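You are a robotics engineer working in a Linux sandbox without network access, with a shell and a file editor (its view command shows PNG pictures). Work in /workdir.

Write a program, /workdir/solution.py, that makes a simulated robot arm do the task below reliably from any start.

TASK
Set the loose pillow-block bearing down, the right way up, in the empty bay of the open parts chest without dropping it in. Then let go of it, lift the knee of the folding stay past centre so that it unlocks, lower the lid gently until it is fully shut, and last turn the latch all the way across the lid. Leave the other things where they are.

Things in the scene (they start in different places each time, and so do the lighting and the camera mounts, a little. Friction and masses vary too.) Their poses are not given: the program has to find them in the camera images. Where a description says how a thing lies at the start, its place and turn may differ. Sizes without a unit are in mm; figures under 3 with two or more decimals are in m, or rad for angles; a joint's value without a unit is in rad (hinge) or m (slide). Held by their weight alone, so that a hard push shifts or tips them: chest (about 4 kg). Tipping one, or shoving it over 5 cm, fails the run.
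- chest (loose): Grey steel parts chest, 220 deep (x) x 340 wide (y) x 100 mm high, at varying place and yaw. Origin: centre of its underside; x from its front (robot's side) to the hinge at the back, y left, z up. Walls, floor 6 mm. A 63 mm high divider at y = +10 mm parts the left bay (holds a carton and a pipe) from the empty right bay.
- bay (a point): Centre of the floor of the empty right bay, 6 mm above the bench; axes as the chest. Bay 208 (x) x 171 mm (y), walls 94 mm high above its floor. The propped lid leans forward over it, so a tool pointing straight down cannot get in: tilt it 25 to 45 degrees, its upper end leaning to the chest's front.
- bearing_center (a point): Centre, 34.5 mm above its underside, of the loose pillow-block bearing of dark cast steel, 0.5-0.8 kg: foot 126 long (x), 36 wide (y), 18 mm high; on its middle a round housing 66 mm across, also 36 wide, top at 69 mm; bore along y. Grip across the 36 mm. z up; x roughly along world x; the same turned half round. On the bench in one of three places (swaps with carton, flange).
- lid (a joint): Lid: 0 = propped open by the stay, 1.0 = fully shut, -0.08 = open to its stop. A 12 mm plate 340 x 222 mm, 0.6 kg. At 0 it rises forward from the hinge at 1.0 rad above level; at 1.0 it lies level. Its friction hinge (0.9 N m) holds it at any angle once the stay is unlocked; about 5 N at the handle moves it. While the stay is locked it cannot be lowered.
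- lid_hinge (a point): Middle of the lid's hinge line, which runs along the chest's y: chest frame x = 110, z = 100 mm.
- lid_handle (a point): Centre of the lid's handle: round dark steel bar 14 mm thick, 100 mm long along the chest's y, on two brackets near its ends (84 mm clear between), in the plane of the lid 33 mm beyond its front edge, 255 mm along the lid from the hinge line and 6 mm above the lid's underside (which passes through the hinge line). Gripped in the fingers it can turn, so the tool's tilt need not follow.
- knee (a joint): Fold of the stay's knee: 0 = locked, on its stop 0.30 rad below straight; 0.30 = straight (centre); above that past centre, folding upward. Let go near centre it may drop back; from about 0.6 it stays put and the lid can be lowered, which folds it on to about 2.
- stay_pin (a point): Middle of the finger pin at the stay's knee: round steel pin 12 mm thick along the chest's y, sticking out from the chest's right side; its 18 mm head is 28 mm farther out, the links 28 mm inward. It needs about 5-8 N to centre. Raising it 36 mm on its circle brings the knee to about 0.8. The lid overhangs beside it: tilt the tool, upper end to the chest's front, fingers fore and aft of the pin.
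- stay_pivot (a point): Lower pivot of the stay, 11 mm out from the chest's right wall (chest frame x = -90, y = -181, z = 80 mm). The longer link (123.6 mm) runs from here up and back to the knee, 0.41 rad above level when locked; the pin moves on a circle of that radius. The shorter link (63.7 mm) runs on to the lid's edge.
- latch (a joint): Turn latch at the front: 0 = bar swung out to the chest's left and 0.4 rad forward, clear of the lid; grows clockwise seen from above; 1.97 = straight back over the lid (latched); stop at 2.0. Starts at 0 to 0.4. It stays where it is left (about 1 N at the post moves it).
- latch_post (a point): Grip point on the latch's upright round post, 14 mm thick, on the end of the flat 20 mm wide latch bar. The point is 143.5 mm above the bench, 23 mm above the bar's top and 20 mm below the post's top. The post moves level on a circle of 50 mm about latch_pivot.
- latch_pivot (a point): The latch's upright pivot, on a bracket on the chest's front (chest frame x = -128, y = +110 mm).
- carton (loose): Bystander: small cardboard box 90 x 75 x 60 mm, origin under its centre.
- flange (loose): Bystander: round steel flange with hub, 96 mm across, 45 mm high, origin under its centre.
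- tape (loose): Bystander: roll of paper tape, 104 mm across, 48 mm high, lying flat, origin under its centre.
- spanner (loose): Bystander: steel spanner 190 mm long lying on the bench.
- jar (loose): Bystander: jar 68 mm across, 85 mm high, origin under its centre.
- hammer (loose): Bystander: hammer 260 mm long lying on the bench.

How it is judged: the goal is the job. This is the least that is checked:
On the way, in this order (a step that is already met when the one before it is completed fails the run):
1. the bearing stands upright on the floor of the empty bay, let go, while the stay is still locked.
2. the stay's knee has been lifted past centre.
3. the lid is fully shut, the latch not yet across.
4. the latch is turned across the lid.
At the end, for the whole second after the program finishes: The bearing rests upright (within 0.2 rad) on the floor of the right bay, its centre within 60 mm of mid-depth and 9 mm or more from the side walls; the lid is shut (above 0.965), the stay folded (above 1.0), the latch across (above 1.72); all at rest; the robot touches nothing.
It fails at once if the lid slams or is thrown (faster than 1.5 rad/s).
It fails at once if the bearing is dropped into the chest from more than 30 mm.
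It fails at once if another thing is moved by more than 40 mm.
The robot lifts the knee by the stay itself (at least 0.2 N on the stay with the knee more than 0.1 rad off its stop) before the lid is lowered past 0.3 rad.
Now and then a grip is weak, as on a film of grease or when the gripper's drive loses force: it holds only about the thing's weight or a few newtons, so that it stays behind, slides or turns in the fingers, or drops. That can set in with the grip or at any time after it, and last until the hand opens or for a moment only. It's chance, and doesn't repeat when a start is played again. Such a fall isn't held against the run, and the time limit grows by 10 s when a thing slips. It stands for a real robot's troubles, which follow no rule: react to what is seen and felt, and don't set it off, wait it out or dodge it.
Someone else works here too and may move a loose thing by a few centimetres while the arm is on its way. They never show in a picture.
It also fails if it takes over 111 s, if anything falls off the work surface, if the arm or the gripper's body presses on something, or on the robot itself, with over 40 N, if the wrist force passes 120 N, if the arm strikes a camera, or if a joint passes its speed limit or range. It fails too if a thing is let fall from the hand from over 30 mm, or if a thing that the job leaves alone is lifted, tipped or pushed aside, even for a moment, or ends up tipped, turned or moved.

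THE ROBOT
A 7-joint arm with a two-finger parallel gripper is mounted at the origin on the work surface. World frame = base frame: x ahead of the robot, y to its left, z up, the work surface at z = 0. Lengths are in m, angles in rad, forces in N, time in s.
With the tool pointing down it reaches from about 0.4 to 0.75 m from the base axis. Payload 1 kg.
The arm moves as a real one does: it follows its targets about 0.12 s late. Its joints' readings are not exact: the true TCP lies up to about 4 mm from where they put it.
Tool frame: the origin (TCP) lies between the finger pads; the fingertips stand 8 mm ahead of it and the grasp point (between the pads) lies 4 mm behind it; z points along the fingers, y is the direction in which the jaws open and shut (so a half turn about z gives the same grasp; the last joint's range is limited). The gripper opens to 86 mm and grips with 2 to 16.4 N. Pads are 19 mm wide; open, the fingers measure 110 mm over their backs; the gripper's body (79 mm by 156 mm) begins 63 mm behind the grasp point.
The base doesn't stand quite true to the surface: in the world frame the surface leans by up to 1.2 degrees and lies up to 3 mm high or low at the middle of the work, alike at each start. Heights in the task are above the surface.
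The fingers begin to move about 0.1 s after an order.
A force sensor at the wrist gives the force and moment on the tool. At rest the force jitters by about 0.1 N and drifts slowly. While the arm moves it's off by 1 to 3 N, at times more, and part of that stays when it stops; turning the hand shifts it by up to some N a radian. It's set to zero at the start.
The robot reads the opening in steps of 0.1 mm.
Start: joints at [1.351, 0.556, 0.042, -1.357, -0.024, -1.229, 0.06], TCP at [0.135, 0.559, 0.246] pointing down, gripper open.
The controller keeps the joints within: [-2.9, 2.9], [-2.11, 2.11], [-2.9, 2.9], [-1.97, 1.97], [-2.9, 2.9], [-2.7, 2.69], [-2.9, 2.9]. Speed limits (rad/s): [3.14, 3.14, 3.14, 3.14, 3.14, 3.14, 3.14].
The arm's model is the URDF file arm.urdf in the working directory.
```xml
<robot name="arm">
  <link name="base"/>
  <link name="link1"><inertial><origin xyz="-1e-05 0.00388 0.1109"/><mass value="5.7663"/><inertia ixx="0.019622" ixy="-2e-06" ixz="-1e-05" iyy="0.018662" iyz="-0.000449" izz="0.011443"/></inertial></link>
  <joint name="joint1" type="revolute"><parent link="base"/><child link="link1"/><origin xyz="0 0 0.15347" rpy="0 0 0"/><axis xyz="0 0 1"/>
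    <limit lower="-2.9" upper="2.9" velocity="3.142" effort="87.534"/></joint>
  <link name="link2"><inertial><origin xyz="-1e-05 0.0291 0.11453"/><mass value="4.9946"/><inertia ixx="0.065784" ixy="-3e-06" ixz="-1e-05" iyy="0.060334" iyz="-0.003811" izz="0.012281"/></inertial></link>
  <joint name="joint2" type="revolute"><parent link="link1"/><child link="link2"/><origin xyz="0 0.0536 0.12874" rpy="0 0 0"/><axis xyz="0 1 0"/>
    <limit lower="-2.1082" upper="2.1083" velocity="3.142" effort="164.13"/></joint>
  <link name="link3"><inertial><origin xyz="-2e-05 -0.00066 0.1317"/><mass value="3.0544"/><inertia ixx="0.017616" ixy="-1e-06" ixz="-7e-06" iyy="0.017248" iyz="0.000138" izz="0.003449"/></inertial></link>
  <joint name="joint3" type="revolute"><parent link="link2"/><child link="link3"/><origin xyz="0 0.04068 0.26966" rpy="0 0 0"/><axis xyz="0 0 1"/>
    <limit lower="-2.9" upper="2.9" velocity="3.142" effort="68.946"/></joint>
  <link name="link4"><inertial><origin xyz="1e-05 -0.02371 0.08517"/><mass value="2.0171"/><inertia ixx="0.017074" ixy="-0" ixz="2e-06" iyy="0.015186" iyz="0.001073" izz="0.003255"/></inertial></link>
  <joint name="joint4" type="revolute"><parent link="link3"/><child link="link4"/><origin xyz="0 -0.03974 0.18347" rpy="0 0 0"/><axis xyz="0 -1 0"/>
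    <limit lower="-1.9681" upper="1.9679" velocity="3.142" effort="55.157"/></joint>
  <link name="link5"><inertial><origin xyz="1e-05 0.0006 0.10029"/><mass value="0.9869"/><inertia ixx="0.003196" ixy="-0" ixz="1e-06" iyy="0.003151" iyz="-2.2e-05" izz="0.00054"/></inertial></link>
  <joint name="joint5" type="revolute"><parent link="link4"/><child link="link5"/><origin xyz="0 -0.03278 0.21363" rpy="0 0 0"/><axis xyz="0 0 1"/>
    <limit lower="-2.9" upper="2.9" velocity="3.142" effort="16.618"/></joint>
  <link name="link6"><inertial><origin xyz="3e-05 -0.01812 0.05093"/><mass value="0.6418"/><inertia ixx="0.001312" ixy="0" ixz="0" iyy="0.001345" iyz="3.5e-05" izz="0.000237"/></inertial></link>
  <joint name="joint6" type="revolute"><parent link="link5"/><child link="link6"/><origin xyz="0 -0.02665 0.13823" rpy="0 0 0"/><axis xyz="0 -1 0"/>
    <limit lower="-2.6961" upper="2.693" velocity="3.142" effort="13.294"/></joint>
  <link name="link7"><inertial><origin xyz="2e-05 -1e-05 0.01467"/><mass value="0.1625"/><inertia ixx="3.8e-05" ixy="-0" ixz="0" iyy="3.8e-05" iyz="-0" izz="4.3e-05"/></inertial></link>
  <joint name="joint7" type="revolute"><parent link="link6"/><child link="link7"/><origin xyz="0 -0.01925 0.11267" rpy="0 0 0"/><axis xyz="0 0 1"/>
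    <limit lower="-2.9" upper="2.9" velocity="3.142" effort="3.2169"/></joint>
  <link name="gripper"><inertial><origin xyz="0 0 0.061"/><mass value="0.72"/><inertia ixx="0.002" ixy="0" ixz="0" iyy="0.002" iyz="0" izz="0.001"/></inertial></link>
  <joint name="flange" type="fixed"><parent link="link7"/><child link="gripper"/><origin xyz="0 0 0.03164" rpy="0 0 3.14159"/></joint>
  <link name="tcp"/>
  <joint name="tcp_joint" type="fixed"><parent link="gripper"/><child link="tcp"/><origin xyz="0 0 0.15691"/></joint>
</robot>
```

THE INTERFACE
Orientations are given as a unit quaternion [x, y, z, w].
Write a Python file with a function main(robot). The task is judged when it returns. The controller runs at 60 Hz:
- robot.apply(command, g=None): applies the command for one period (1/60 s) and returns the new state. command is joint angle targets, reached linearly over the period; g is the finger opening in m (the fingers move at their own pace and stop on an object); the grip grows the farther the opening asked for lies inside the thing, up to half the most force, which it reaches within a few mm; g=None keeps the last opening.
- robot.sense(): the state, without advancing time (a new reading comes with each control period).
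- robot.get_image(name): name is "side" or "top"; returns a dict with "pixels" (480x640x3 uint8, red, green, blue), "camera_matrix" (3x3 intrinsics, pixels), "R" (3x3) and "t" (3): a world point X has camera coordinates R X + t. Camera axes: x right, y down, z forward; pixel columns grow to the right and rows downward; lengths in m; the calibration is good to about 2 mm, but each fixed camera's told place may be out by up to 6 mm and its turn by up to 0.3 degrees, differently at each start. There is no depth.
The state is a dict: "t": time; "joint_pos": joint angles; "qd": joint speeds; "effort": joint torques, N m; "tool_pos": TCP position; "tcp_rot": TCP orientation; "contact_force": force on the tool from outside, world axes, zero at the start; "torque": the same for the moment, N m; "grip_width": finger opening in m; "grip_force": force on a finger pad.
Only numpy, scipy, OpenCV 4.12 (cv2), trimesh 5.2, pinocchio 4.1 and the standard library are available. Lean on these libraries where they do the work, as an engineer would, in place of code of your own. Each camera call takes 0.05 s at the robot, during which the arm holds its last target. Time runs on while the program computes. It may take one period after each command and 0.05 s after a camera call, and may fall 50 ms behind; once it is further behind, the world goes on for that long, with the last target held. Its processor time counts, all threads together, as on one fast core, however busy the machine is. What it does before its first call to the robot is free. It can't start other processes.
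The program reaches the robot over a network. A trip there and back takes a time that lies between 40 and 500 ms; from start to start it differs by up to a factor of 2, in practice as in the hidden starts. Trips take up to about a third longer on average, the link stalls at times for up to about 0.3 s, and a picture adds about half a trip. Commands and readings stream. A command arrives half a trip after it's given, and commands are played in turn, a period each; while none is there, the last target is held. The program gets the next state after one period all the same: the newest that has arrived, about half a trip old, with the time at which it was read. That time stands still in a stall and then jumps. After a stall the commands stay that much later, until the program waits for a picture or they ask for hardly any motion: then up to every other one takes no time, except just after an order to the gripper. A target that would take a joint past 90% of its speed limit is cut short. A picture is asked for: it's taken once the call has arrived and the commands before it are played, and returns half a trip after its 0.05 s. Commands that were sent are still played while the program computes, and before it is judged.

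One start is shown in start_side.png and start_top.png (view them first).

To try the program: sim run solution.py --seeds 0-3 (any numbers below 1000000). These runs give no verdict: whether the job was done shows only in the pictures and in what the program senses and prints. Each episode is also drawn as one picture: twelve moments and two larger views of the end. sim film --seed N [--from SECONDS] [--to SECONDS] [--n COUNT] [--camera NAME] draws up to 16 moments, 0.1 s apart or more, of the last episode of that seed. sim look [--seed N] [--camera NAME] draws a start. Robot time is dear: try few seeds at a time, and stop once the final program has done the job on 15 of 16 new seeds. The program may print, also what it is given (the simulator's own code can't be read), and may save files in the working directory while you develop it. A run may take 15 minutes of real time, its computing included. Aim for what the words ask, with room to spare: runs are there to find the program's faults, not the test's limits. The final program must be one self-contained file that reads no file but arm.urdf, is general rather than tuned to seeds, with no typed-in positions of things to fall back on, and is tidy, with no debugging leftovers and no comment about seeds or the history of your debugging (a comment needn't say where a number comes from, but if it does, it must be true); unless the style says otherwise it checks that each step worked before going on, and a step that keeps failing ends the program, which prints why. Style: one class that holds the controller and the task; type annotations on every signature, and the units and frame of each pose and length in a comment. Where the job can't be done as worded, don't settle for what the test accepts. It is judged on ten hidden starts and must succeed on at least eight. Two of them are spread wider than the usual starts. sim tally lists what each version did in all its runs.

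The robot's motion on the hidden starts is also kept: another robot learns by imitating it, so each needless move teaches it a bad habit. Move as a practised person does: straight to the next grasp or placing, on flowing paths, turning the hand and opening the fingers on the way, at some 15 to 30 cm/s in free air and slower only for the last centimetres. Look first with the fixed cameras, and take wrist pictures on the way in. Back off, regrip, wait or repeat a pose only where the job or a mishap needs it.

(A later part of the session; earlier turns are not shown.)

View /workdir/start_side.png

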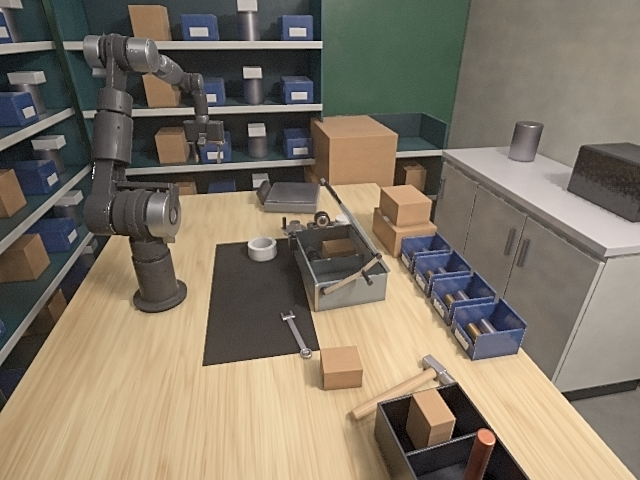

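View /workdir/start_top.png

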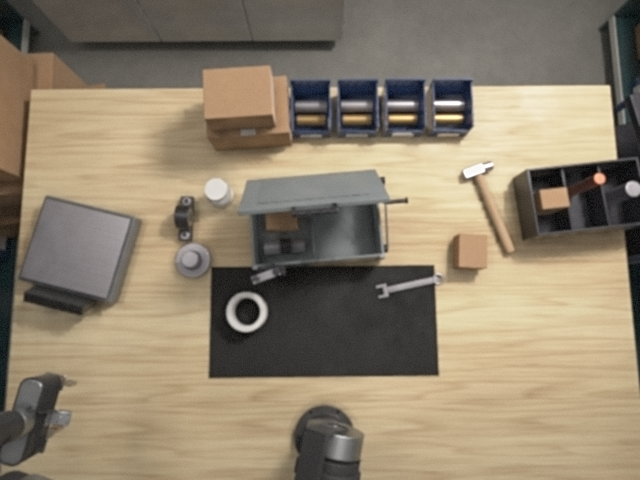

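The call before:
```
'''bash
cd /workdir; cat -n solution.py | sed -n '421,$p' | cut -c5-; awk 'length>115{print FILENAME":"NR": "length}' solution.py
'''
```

```text
21	WRIST = 0.297           # m, grasp point to the wrist's axis
22	SHOULDER = np.array([0.0, 0.0, 0.282])      # m, world
23	NEAREST_WRIST = 0.380   # m from the shoulder; nearer, the elbow joint meets its limit
24	SWING = -1.15           # rad; an elbow swung out folds tighter and keeps the wrist off its singularity
25	LEAN = 0.46             # rad, tilt that gets the hand under the propped lid
26	FORE_AFT = -np.pi / 2   # rad, spin that makes the jaws open along the chest's x
27	FAST, CARRY, NEAR, CREEP = 0.28, 0.22, 0.08, 0.025      # m/s
28	TURN = 1.2              # rad/s
29	TRIES = 4               # attempts at a step before giving up
30	BUMP = 12.0             # N, change of wrist force that counts as running into something
31	# Where to search, as middle and reach (m, m, rad; bench frame).
32	WORK_AREA = np.array([0.50, 0.0, 0.0]), (0.25, 0.60, 1.56)
33	CHEST_AREA = np.array([0.58, 0.0, 0.0]), (0.16, 0.28, 0.48)
34	SEEN, SEEN_AGAIN = 0.32, 0.23       # match needed to find the bearing, and to recognise it under the hand
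35	GRIP_HEIGHT = 0.052     # m above the bearing's underside, well above its centre of mass
36	OPEN = 0.056            # m between the pads to take or leave the bearing; wider might touch its neighbours
37	BAR_OPEN = 0.038        # m between the pads to take the pin, the handle or the post
38	BEARING_WIDTH, PIN_WIDTH, BAR_WIDTH = 0.036, 0.012, 0.014   # m
39	KNEE_OVER, KNEE_SAFE = 0.74, 0.65       # rad, rise of the long link: aimed for, and enough to stay put
40	SET_DOWN = np.array([0.008, -0.070, 0.006])     # m, chest frame, the bearing's underside in the bay
41	
42	# Tool frame, m: the gripper's body, and the housing that sticks out of one side of it.
43	HAND = [(box((-.021, -.078, -.155), (.021, .078, -.067)), HERE),
44	        (box((-.059, -.016, -.100), (-.021, .016, -.067)), HERE)]
45	FINGER = box((-.010, -.006, -.067), (.010, .006, .008))
46	
47	
48	def tool_frame(key: Key) -> Frame:
49	    """World pose of the TCP at a key."""
50	    turn = pin.rpy.rpyToMatrix(key[ROLL], -key[TILT], key[YAW]) @ pin.rpy.rpyToMatrix(np.pi, 0, key[SPIN])
51	    return BENCH @ pin.SE3(turn, key[:3] + PAD * turn[:, 2]).homogeneous
52	
53	
54	def key_at(spot: Spot, point: Sequence[float], tilt: float = 0.0, spin: float = 0.0,
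55	           roll: float = 0.0) -> Key:
56	    """Key with the grasp point at `point` (m) in the frame of the thing standing at `spot`."""
57	    place = carry(frame((spot[0], spot[1], 0), (0, 0, spot[2])), point)
58	    return np.r_[place, spot[2], tilt, roll, spin, SWING]
59	
60	
61	def shifted(key: Key, back: float = 0.0, up: float = 0.0) -> Key:
62	    """A key drawn `back` m along the fingers and raised `up` m off the bench."""
63	    axis = BENCH[:3, :3].T @ tool_frame(key)[:3, 2]
64	    return key + np.r_[(0, 0, up) - back * axis, np.zeros(5)]
65	
66	
67	def eased(keys: Array) -> Array:
68	    """Keys (n, 8) tilted less, as far as needed to keep the wrist within the elbow's range."""
69	    keys = keys.copy()
70	    for _ in range(4):
71	        axes = Rotation.from_euler("ZYX", keys[:, YAW:SPIN] * (1, -1, 1)).apply((0, 0, 1))
72	        short = NEAREST_WRIST - np.linalg.norm(carry(BENCH, keys[:, :3] + WRIST * axes) - SHOULDER, axis=1)
73	        keys[:, TILT] -= short.clip(0) / WRIST
74	    return keys
75	
76	
77	def hand_model(key: Key, opening: float) -> Model:
78	    """The gripper in the world frame at a key, `opening` m between the pads."""
79	    fingers = [(FINGER, frame((0, side * (opening / 2 + 0.006), 0))) for side in (-1, 1)]
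80	    return placed(HAND + fingers, tool_frame(key))
81	
82	
83	def clearance(moving: Model, fixed: Model) -> float:
84	    """A lower bound (m) on the gap between two models' edges and faces; negative if they overlap."""
85	    gaps = []
86	    for one, other in ((moving, fixed), (fixed, moving)):
87	        points = np.vstack([carry(at, part["points"]) for part, at in one])
88	        for part, at in other:
89	            planes = part["planes"] @ np.linalg.inv(at)
90	            gaps.append((points @ planes[:, :3].T + planes[:, 3]).max(1).min())
91	    return float(min(gaps))
92	
93	
94	class ChestTask:
95	    """Drives the arm through the job, checking each step by sight and touch."""
96	
97	    def __init__(self, robot: Any) -> None:
98	        self.model = pin.buildModelFromUrdf("arm.urdf")
99	        self.data = self.model.createData()
00	        self.tcp = self.model.getFrameId("tcp")
01	        self.robot = robot
02	        self.state = robot.sense()
03	        self.joints = np.array(self.state["joint_pos"])     # rad, the last target sent
04	        self.key = self.key_of(self.joints)                 # the same target as a key
05	        self.lookout = self.key                             # from here the arm hides nothing
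06	        self.opening = float(self.state["grip_width"])      # m, the last order to the fingers
07	        self.forces = [self.state["contact_force"]]         # N, world, one per period
08	        self.unloaded = self.force()                        # N, world, just before the last grip
09	        self.trail = [self.key]                             # the keys sent, one per period
10	        self.fixes = {"top": HERE, "side": HERE}            # corrections to the cameras' told poses
11	        self.chest = self.bearing = np.zeros(3)             # spots
12	        self.floor = 0.0                                    # m, what the bearing stands on, above the bench
13	        self.lost = False                                   # whether the bearing has to be searched for
14	        self.rise, self.lid, self.latch = STAY_LOCKED, 0.0, 0.0     # rad
15	
16	    # ------------------------------------------------------------ controller
17	
18	    def key_of(self, joints: Array) -> Key:
19	        """The key, with no spin, of joint angles (rad)."""
20	        pin.framesForwardKinematics(self.model, self.data, joints)
21	        pose = np.linalg.inv(BENCH) @ self.data.oMf[self.tcp].homogeneous @ frame((0, 0, -PAD), (np.pi, 0, 0))
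22	        roll, pitch, yaw = pin.rpy.matrixToRpy(pose[:3, :3])
23	        return np.r_[pose[:3, 3], yaw, -pitch, roll, 0.0, joints[2]]
24	
25	    def solve(self, key: Key, guess: Array) -> Array:
26	        """Joint angles (rad) for a key, starting from a nearby guess."""
27	        target, joints, free = pin.SE3(tool_frame(key)), guess.copy(), [0, 1, 3, 4, 5, 6]
28	        joints[2] = key[ELBOW]
29	        for _ in range(20):
30	            pin.framesForwardKinematics(self.model, self.data, joints)
31	            error = pin.log6(self.data.oMf[self.tcp].actInv(target)).vector
32	            if np.abs(error).max() < 5e-5:
33	                if np.all(np.abs(joints) < self.model.upperPositionLimit - 0.01):
34	                    return joints
35	                break
36	            jacobian = pin.computeFrameJacobian(self.model, self.data, joints, self.tcp)[:, free]
37	            joints[free] += np.linalg.solve(jacobian.T @ jacobian + 1e-6 * np.eye(6), jacobian.T @ error)
38	        raise RuntimeError(f"the arm cannot reach {key[:3].round(3)}")
39	
40	    def plan(self, legs: Sequence[Leg], blend: float) -> tuple[Array, Array]:
41	        """Keys and joints, one per period, through legs whose corners are rounded over `blend` s."""
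42	        corners = eased(np.array([self.key, *(key for key, _ in legs)]))
43	        steps = np.diff(corners, axis=0)
44	        seconds = np.maximum(np.linalg.norm(steps[:, :3], axis=1) / [speed for _, speed in legs],
45	                             np.abs(steps[:, 3:]).max(1) / TURN)
46	        while True:
47	            times = np.r_[0, np.cumsum(seconds + 1e-6)]
48	            ticks = np.arange(-blend / 2, times[-1] + blend / 2 + 1 / RATE, 1 / RATE)
49	            window = np.hanning(2 * int(blend * RATE / 2) + 1)
50	            keys = eased(np.array([np.interp(ticks, times, column) for column in corners.T]).T)
51	            keys = convolve1d(keys, window / window.sum(), axis=0, mode="nearest")
52	            joints = [self.joints]
53	            for key in keys:
54	                joints.append(self.solve(key, joints[-1]))
55	            hurried = np.abs(np.diff(joints, axis=0)).max(1) * RATE > 2.0
56	            if not hurried.any():
57	                return keys, np.array(joints[1:])
58	            seconds[np.unique(np.searchsorted(times[1:-1], ticks[hurried]))] *= 1.3
59	            blend *= 1.1
60	            if blend > 2.0:
61	                raise RuntimeError("the path runs through a singular pose")
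62	
63	    def tick(self) -> None:
64	        """Send the present targets for one period and take in the reading."""
65	        self.state = self.robot.apply(self.joints, self.opening)
66	        self.forces.append(self.state["contact_force"])
67	        self.trail.append(self.key)
68	
69	    def force(self, periods: int = 6) -> Array:
70	        """Wrist force (N, world) averaged over the last periods."""
71	        return np.mean(self.forces[-periods:], axis=0)
72	
73	    def jolt(self) -> float:
74	        """How far the wrist force (N) is from both its recent and its empty-handed value."""
75	        usual = np.array([np.median(self.forces[-50:], axis=0), self.unloaded])
76	        return float(np.linalg.norm(self.force(3) - usual, axis=1).min())
77	
78	    def move(self, legs: Sequence[Leg], blend: float = 0.45, opening: float | None = None,
79	             limit: float = BUMP, until: Callable[[], bool] | None = None) -> bool:
80	        """Flow through legs, setting the fingers to `opening` m half way, or until `until` holds.
81	
82	        On a bump of over `limit` N the hand draws back the way it came and the result is False.
83	        """
84	        keys, path = self.plan(legs, blend)
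85	        for period, (self.key, self.joints) in enumerate(zip(keys, path)):
86	            if opening is not None and period >= len(keys) // 2:
87	                self.opening = opening
88	            self.tick()
89	            if self.jolt() > limit:
90	                self.draw_back()
91	                return False
92	            if until and until():
93	                break
94	        return True
95	
96	    def draw_back(self) -> None:
97	        """Return to where the hand was 3 cm before the place at which it is now felt to be."""
98	        trail = np.array(self.trail[-4 * RATE:])
99	        gaps = np.linalg.norm(carry(BENCH, trail[:, :3]) - self.state["tool_pos"], axis=1)
00	        earlier = np.flatnonzero(gaps[:gaps.argmin()] > 0.03)
01	        self.move([(trail[earlier[-1] if len(earlier) else 0], CARRY)], 0.2, limit=np.inf)
02	        self.settle()
03	
04	    def wait(self, seconds: float, until: Callable[[], bool] | None = None) -> None:
05	        """Hold still for `seconds`, or less if `until` comes true."""
06	        for _ in range(round(seconds * RATE)):
07	            if until and until():
08	                return
09	            self.tick()
10	
11	    def deflection(self) -> Array:
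12	        """How far (m, world) the readings put the TCP from its target."""
13	        return self.state["tool_pos"] - tool_frame(self.key)[:3, 3]
14	
15	    def settle(self) -> None:
16	        """Wait until the readings, which come late, show the arm at rest at its target."""
17	        self.wait(1.0, lambda: np.linalg.norm(self.deflection()) < 0.008 and np.abs(self.state["qd"]).max() < 0.025)
18	
19	    def grip(self, width: float) -> bool:
20	        """Shut the fingers until they stall; True if that is on something about `width` m thick."""
21	        self.unloaded = self.force(12)
22	        self.opening, before, widths = 0.0, self.state["grip_width"], {}
23	
24	        def stalled() -> bool:
25	            """Whether the fingers have moved and then stopped, by the readings' own clock."""
26	            now, reading = self.state["t"], self.state["grip_width"]
27	            widths[now] = reading
28	            earlier = [w for t, w in widths.items() if t < now - 0.06]
29	            return bool(earlier) and earlier[-1] - reading < 0.0004 and reading < before - 0.004
30	
31	        self.wait(2.0, stalled)
32	        return self.holds(width) and self.state["grip_width"] < width + 0.014
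33	
34	    def holds(self, width: float) -> bool:
35	        """Whether the shut fingers still have something `width` m thick between them."""
36	        return self.opening < width and self.state["grip_width"] > width - 0.005
37	
38	    def release(self, opening: float) -> None:
39	        """Open the fingers to `opening` m; the arm's next move starts once they have begun to."""
40	        self.opening = opening
41	        self.wait(0.15)
42	
43	    # ------------------------------------------------------------ seeing
44	
45	    def look(self, *names: str) -> list[View]:
46	        """Pictures from the named cameras, with the arm's links masked."""
47	        views = [make_view(self.robot.get_image(name), self.fixes[name]) for name in names]
48	        pin.framesForwardKinematics(self.model, self.data, self.joints)
49	        chain = np.array([self.data.oMi[j].translation for j in range(2, 8)]
50	                         + [carry(self.data.oMf[self.tcp].homogeneous, (0, 0, -0.18))])
51	        radii = (0.075, 0.065, 0.050, 0.040, 0.036, 0.028)     # m, shoulder to flange
52	        for view in views:
53	            pixels, depth = project(view, chain).astype(int).tolist(), carry(view["E"], chain)[:, 2]
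54	            for i, radius in enumerate(radii):
55	                thickness = int(2 * radius * view["K"][0, 0] / depth[i:i + 2].min())
56	                cv2.line(view["arm"], pixels[i], pixels[i + 1], 1, thickness)
57	        return views
58	
59	    def hand(self) -> Model:
60	        """The gripper as it is now, world frame."""
61	        return hand_model(self.key, self.opening)
62	
63	    def chest_parts(self) -> Model:
64	        """The open chest with its stay locked, and its latch, world frame."""
65	        return placed(WALLS + propped(STAY_LOCKED) + latch_model(self.latch) + [(BRACKET, HERE)], standing(self.chest))
66	
67	    def in_chest(self, place: Array) -> Array:
68	        """A point (m) of the bench frame in the chest frame."""
69	        return carry(np.linalg.inv(standing(self.chest)) @ BENCH, place)
70	
71	    def follow_chest(self, view: View, model: Model) -> bool:
72	        """Search for the chest, shaped as `model`, if it matches badly; True if it had been moved."""
73	        hand = self.hand()
74	        score = match([view], model, standing(self.chest), hand)
75	        if score > 0.47:
76	            return False
77	        spot = find_chest(view, model, self.chest, (0.048, 0.048, 0.16))
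78	        spot = refine([view], model, spot, hand)
79	        moved = match([view], model, standing(spot), hand) > score + 0.1
80	        if moved:
81	            self.chest = spot
82	        return moved
83	
84	    def read_linkage(self, shape: Callable[[float], Model], values: Array) -> float:
85	        """Which of `values` (rad) the side camera shows the stay and lid to be at."""
< truncated lines 266-283 >
...n"
04	        self.latch = find_joint(views, latch_model, np.arange(-0.04, 0.5, 0.04), self.chest,
05	                                placed(OPEN_CHEST, standing(self.chest)))
06	        score, self.bearing = find_bearing(views, *WORK_AREA, self.chest_parts())
07	        return None if score > SEEN else "the bearing is not to be seen"
08	
09	    def follow_bearing(self) -> bool:
10	        """From just above the bearing, see whether it has been moved; False if it is out of sight."""
11	        views, others = [], self.chest_parts() + self.hand()
12	        right = self.in_chest(np.r_[self.bearing[:2], 0])[1] < -0.17      # there the forearm hides it from above
13	        for name in ("side", "top") if right else ("top", "side"):
14	            views += self.look(name)
15	            score, spot = refind_bearing(views, self.bearing, others, self.floor)
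16	            moved = np.any(np.abs(spot - self.bearing) > (0.003, 0.004, 0.1))
17	            if score > SEEN_AGAIN and not moved:
18	                break
19	        if score > SEEN_AGAIN and moved:
20	            self.bearing = spot
21	        self.follow_chest(views[-1], OPEN_CHEST)
22	        return score > SEEN_AGAIN
23	
24	    def seek_bearing(self) -> bool:
25	        """Take the empty hand out of the way and search the bench and the chest for the bearing."""
26	        if np.linalg.norm(self.key[:3] - self.lookout[:3]) > 0.01:
27	            _, y, z = self.in_chest(self.key[:3])
28	            legs = [(shifted(self.key, back=max(0.19 - z, 0.01)), 0.15)]
29	            if y < 0.24:
30	                legs += [(self.in_front(max(y, -0.18)), CARRY), (self.in_front(0.24), FAST)]
31	            self.move(legs + [(self.lookout, FAST)], 0.6, opening=OPEN)
32	        views = self.look("top", "side")
33	        self.follow_chest(views[1], OPEN_CHEST)
34	        others, inside = self.chest_parts(), (np.r_[self.chest[:2], 0], (0.08, 0.15, 1.56))
35	        found = [(*find_bearing(views, *WORK_AREA, others), 0.0),
36	                 (*find_bearing(views, *inside, others, SET_DOWN[2]), SET_DOWN[2])]
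37	        score, spot, _ = max(found, key=first)
38	        if score > SEEN:
39	            x, y, _ = self.in_chest(np.r_[spot[:2], 0])
40	            self.bearing, self.floor = spot, SET_DOWN[2] if abs(x) < 0.11 and abs(y) < 0.17 else 0.0
41	        return score > SEEN
42	
43	    # ------------------------------------------------------------ the job
44	
45	    def in_front(self, y: float) -> Key:
46	        """Key in the free air before the open lid, `y` m left of the chest's middle."""
47	        return key_at(self.chest, (-0.12, y, 0.26), 0.2)
48	
49	    def bearing_grasp(self) -> Key:
50	        """Key that grips the bearing's housing, leaning away from the chest only if it is in the way."""
51	        side, chest = np.sign(self.in_chest(np.r_[self.bearing[:2], 0])[1]), self.chest_parts()
52	        options = []
53	        for roll in (0.0, 0.12, 0.24, 0.36):
54	            key = key_at(self.bearing, (0, 0, self.floor + GRIP_HEIGHT), LEAN, roll=-side * roll)
55	            options.append((clearance(hand_model(key, OPEN), chest), key))
56	            if options[-1][0] > 0.012:
57	                break
58	        gap, key = max(options, key=first)
59	        if gap < -0.004:
60	            raise RuntimeError("the bearing stands too close to the chest for the hand")
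61	        return key
62	
63	    def pick_bearing(self) -> str | None:
64	        """Go to the bearing, round the front of the lid if need be, and grip its housing."""
65	        hover = shifted(self.bearing_grasp(), back=0.07)
66	        side, here = np.sign(self.in_chest(hover[:3])[1]), self.in_chest(self.key[:3])
67	        legs = []
68	        if side * here[1] < -0.2:
69	            legs = [(self.in_front(-side * 0.18), FAST), (self.in_front(side * 0.14), FAST)]
70	        if np.linalg.norm(hover[:3] - self.key[:3]) > 0.10:
71	            legs.append((shifted(hover, back=0.06), FAST))
72	        if not self.move(legs + [(hover, CARRY)], 0.6, opening=OPEN):
73	            return "the hand bumped into something on the way to the bearing"
74	        if not self.follow_bearing():
75	            self.lost = True
76	            return "the bearing is no longer where it was"
77	        grasp = self.bearing_grasp()
78	        if not self.move([(shifted(grasp, back=0.055), 0.12), (grasp, NEAR)], 0.3):
79	            return "the fingers struck something at the bearing"
80	        if not self.grip(BEARING_WIDTH):
81	            self.release(OPEN)
82	            return "the fingers missed the bearing"
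83	        return None
84	
85	    def carry_legs(self) -> list[Leg]:
86	        """The way from the hand to the bay's floor: up, along the lane under the lid, and down."""
87	        def over(x: float, y: float, z: float) -> Key:
88	            """Key with the bearing's underside at this point (m, chest frame)."""
89	            return key_at(self.chest, (x, y, z + GRIP_HEIGHT), LEAN)
90	
91	        x, y, z = self.in_chest(self.key[:3])
92	        side = np.sign(y - SET_DOWN[1])
93	        lane_x, lane_z = (-0.030, 0.135) if side > 0 else (-0.050, 0.160)   # m; the right lane clears the stay
94	        legs = []
95	        if z < 0.09:
96	            legs += [(shifted(self.key, up=0.015), NEAR),
97	                     (shifted(self.key, up=0.065) if side > 0 else shifted(self.key, back=0.07), 0.15)]
98	        if x < -0.12 and abs(y) < 0.24:      # out past the latch first
99	            legs.append((over(x, side * 0.25, 0.10), CARRY))
00	        if x < -0.12 or abs(y) > 0.2:
01	            legs += [(over(lane_x - 0.02, side * max(abs(y) - 0.08, 0.27), lane_z - 0.01), CARRY),
02	                     (over(lane_x, side * 0.22, lane_z), CARRY)]
03	        return legs + [(over(max(lane_x, -0.04), SET_DOWN[1] + side * 0.04, lane_z), CARRY),
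04	                       (over(-0.022, SET_DOWN[1], 0.100), 0.15), (over(*SET_DOWN + (0, 0, 0.026)), 0.12)]
05	
06	    def stow_bearing(self) -> str | None:
07	        """Pick the bearing up, carry it in under the lid and set it down in the right bay."""
08	        if self.lost:
09	            if not self.seek_bearing():
10	                return "no upright bearing is to be seen"
11	            self.lost = False
12	            x, y, _ = self.in_chest(np.r_[self.bearing[:2], 0])
13	            if self.floor and abs(x) < 0.055 and -0.150 < y < -0.007:
14	                return None
15	        if not self.holds(BEARING_WIDTH) and (trouble := self.pick_bearing()):
16	            return trouble
17	        down = key_at(self.chest, SET_DOWN + (0, 0, GRIP_HEIGHT - 0.002), LEAN)
18	        legs = self.carry_legs() + [(shifted(down, up=0.010), NEAR), (down, CREEP)]
19	        hanging = [self.unloaded[2] - 6.0]      # N, upward force on the hand while the bearing hangs in it
20	
21	        def dropped() -> bool:
22	            """Whether the fingers are empty; notes the hanging weight on the way."""
23	            if self.state["tool_pos"][2] > 0.11:
24	                hanging.append(self.state["contact_force"][2])
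25	            return not self.holds(BEARING_WIDTH)
26	
27	        def borne() -> bool:
28	            """Whether the floor has taken the bearing's weight."""
29	            return self.force()[2] - np.median(hanging[-30:]) > 4.0
30	
31	        if not self.move(legs, limit=25.0, until=dropped):
32	            self.follow_chest(self.look("side")[0], OPEN_CHEST)
33	            return "the bearing bumped into something"
34	        self.wait(1.0, lambda: dropped() or np.linalg.norm(self.deflection()) < 0.010 and borne())
35	        if not dropped() and not borne():
36	            self.move([(shifted(down, up=-0.010), 0.012)], 0.2, until=borne)
37	        if dropped():
38	            self.lost = np.linalg.norm(self.state["tool_pos"][:2] - self.bearing[:2]) > 0.06
39	            return "the bearing slipped out of the fingers"
40	        if not borne():
41	            return "the bay's floor was not felt"
42	        self.release(OPEN)
43	        self.follow_chest(self.look("side")[0], OPEN_CHEST)
44	        return None
45	
46	    def pin_key(self, rise: float) -> Key:
47	        """Key that holds the stay's pin, leaning out from the lid, with the long link at `rise` rad."""
48	        return key_at(self.chest, carry(stay_frame(rise), (STAY_LINK, -0.031, 0)), LEAN, FORE_AFT, 0.3)
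49	
50	    def take_bar(self, way: list[Leg], grasp: Key, width: float, name: str) -> str | None:
51	        """Go by `way` to a round bar `width` m thick, come down on it along the fingers and grip it."""
52	        legs = way + [(shifted(grasp, back=0.042), 0.18), (shifted(grasp, back=0.02), 0.12), (grasp, 0.06)]
53	        if not self.move(legs, opening=BAR_OPEN):
54	            return f"the hand bumped into something on the way to the {name}"
55	        return None if self.grip(width) else f"the fingers missed the {name}"
56	
57	    def lift_knee(self) -> str | None:
58	        """Take the stay's pin and raise it on its circle until the knee is well past centre."""
59	        _, y, z = self.in_chest(self.key[:3])
60	        way = []
61	        if z < 0.09:        # out of the bay
62	            way = [(shifted(self.key, back=0.04), 0.12), (key_at(self.chest, (-0.060, -0.085, 0.165), LEAN), CARRY)]
63	        elif y > 0:         # back from a search
64	            way = [(self.in_front(0.18), FAST), (self.in_front(-0.10), FAST)]
65	        if way:
66	            way.append((key_at(self.chest, (-0.070, -0.230, 0.175), LEAN, FORE_AFT, 0.3), CARRY))
67	        trouble = self.take_bar(way, self.pin_key(self.rise), PIN_WIDTH, "pin")
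68	        if not trouble:
69	            self.move([(self.pin_key(rise), 0.05) for rise in np.linspace(self.rise, KNEE_OVER, 6)[1:]], 0.3, limit=30.0)
70	        self.release(BAR_OPEN)
71	        self.rise = self.read_linkage(propped, np.arange(STAY_LOCKED, KNEE_OVER + 0.02, 0.015))
72	        self.lid = lid_for(self.rise)
73	        return None if self.rise > KNEE_SAFE else trouble or "the knee did not come past centre"
74	
75	    def handle_key(self, lid: float, y: float = 0.0) -> Key:
76	        """Key that holds the lid's handle, `y` m left of its middle, at joint value `lid` rad."""
77	        return key_at(self.chest, carry(lid_frame(lid), (-0.255, y, 0.006)), 0.35 * (1 - lid), FORE_AFT)
78	
79	    def shut_lid(self) -> str | None:
80	        """Take the handle and lower the lid until it is felt to lie on the rim."""
81	        way = []
82	        if self.in_chest(self.key[:3])[1] < -0.1:
83	            way = [(shifted(self.key, back=0.03), 0.12),
84	                   (key_at(self.chest, (-0.085, -0.195, 0.300), 0.35, FORE_AFT, 0.2), FAST),
85	                   (shifted(self.handle_key(self.lid, -0.04), back=0.065), FAST)]
86	        trouble = self.take_bar(way, self.handle_key(self.lid), BAR_WIDTH, "handle")
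87	        if not trouble:
88	            trouble = self.lower_lid()
89	        self.release(0.028)     # m; one finger stands in the gap between the handle and the lid
90	        self.lid = self.read_linkage(folded, np.linspace(0, 1, 51) if trouble else np.ones(1))
91	        return trouble
92	
93	    def lower_lid(self) -> str | None:
94	        """With the handle in the fingers, swing the lid down and press until the rim pushes back."""
95	        shut = self.handle_key(1.0)
96	        legs = [(self.handle_key(lid), 0.14) for lid in np.arange(self.lid + 0.06, 0.93, 0.06)]
97	        legs += [(shut, 0.05), (shifted(shut, up=-0.020), 0.016)]
98	
99	        def landed() -> bool:
00	            """Whether the lid is down at the rim and pushes back."""
01	            low = self.state["tool_pos"][2] < tool_frame(shut)[2, 3] + 0.008
02	            return low and self.force()[2] - self.unloaded[2] > 8.0
03	
04	        if not self.move(legs, limit=30.0, until=lambda: landed() or not self.holds(BAR_WIDTH)):
05	            return "the lid is blocked"
06	        self.wait(0.5, lambda: landed() or not self.holds(BAR_WIDTH))
07	        return None if landed() else "the handle slipped in the fingers"
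08	
09	    def post_key(self, latch: float) -> Key:
10	        """Key that holds the latch's post at joint value `latch` rad, the jaws about along its travel."""
11	        key = key_at(self.chest, carry(latch_frame(latch), (LATCH_RADIUS, 0, 0.148)))
12	        least = np.arctan2(key[1], key[0]) - key[YAW] - 3.1     # rad; more would run out the last joint
13	        key[SPIN] = max(FORE_AFT + 0.25 - 0.62 * latch, least)
14	        return key
15	
16	    def turn_latch(self) -> str | None:
17	        """Take the post, swing the latch across the lid to its stop and lift the hand clear."""
18	        way = []
19	        if self.key[2] < 0.13:
20	            way = [(shifted(self.key, up=0.04), 0.12),
21	                   (key_at(self.chest, (-0.145, 0.05, 0.195), 0.0, FORE_AFT), CARRY)]
22	        trouble = self.take_bar(way, self.post_key(self.latch), BAR_WIDTH, "latch post")
23	        if not trouble:
24	            legs = [(self.post_key(latch), NEAR) for latch in np.arange(self.latch + 0.15, 1.88, 0.15)]
25	            free = self.move(legs + [(self.post_key(2.05), CREEP)], 0.3, limit=25.0)
26	            self.settle()
27	            if not free or np.linalg.norm(self.deflection()) > 0.009:
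28	                trouble = "the latch is blocked"
29	            elif abs(self.state["grip_width"] - BAR_WIDTH) > 0.002:
30	                trouble = "the post slipped in the fingers"
31	        self.release(BAR_OPEN)
32	        self.move([(shifted(self.key, up=0.06), 0.15)], limit=30.0)
33	        if trouble:
34	            views, chest = self.look("side", "top"), WALLS + folded(1.0)
35	            self.follow_chest(views[0], chest)
36	            self.latch = find_joint(views, latch_model, np.arange(0, 2.01, 0.05), self.chest,
37	                                    self.hand() + placed(chest, standing(self.chest)))
38	        return trouble if self.latch < 1.9 else None
39	
40	    def run(self) -> None:
41	        """Do the steps in order; one that keeps failing ends the program."""
42	        for step in (self.survey, self.stow_bearing, self.lift_knee, self.shut_lid, self.turn_latch):
43	            for _ in range(TRIES):
44	                try:
45	                    trouble = step()
46	                except RuntimeError as error:
47	                    print(f"Stopped in {step.__name__}: {error}.")
48	                    return
49	                if trouble is None:
50	                    break
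51	                print(f"{step.__name__}: {trouble}.")
52	            else:
53	                print(f"Stopped: {step.__name__} failed {TRIES} times.")
54	                return
55	        print("Done: bearing stowed, lid shut and latched.")
56	
57	
58	def main(robot: Any) -> None:
59	    """Entry point."""
60	    ChestTask(robot).run()
solution.py:180: 123
solution.py:386: 121
solution.py:397: 118
solution.py:617: 116
solution.py:665: 119
solution.py:862: 116
solution.py:869: 121
```

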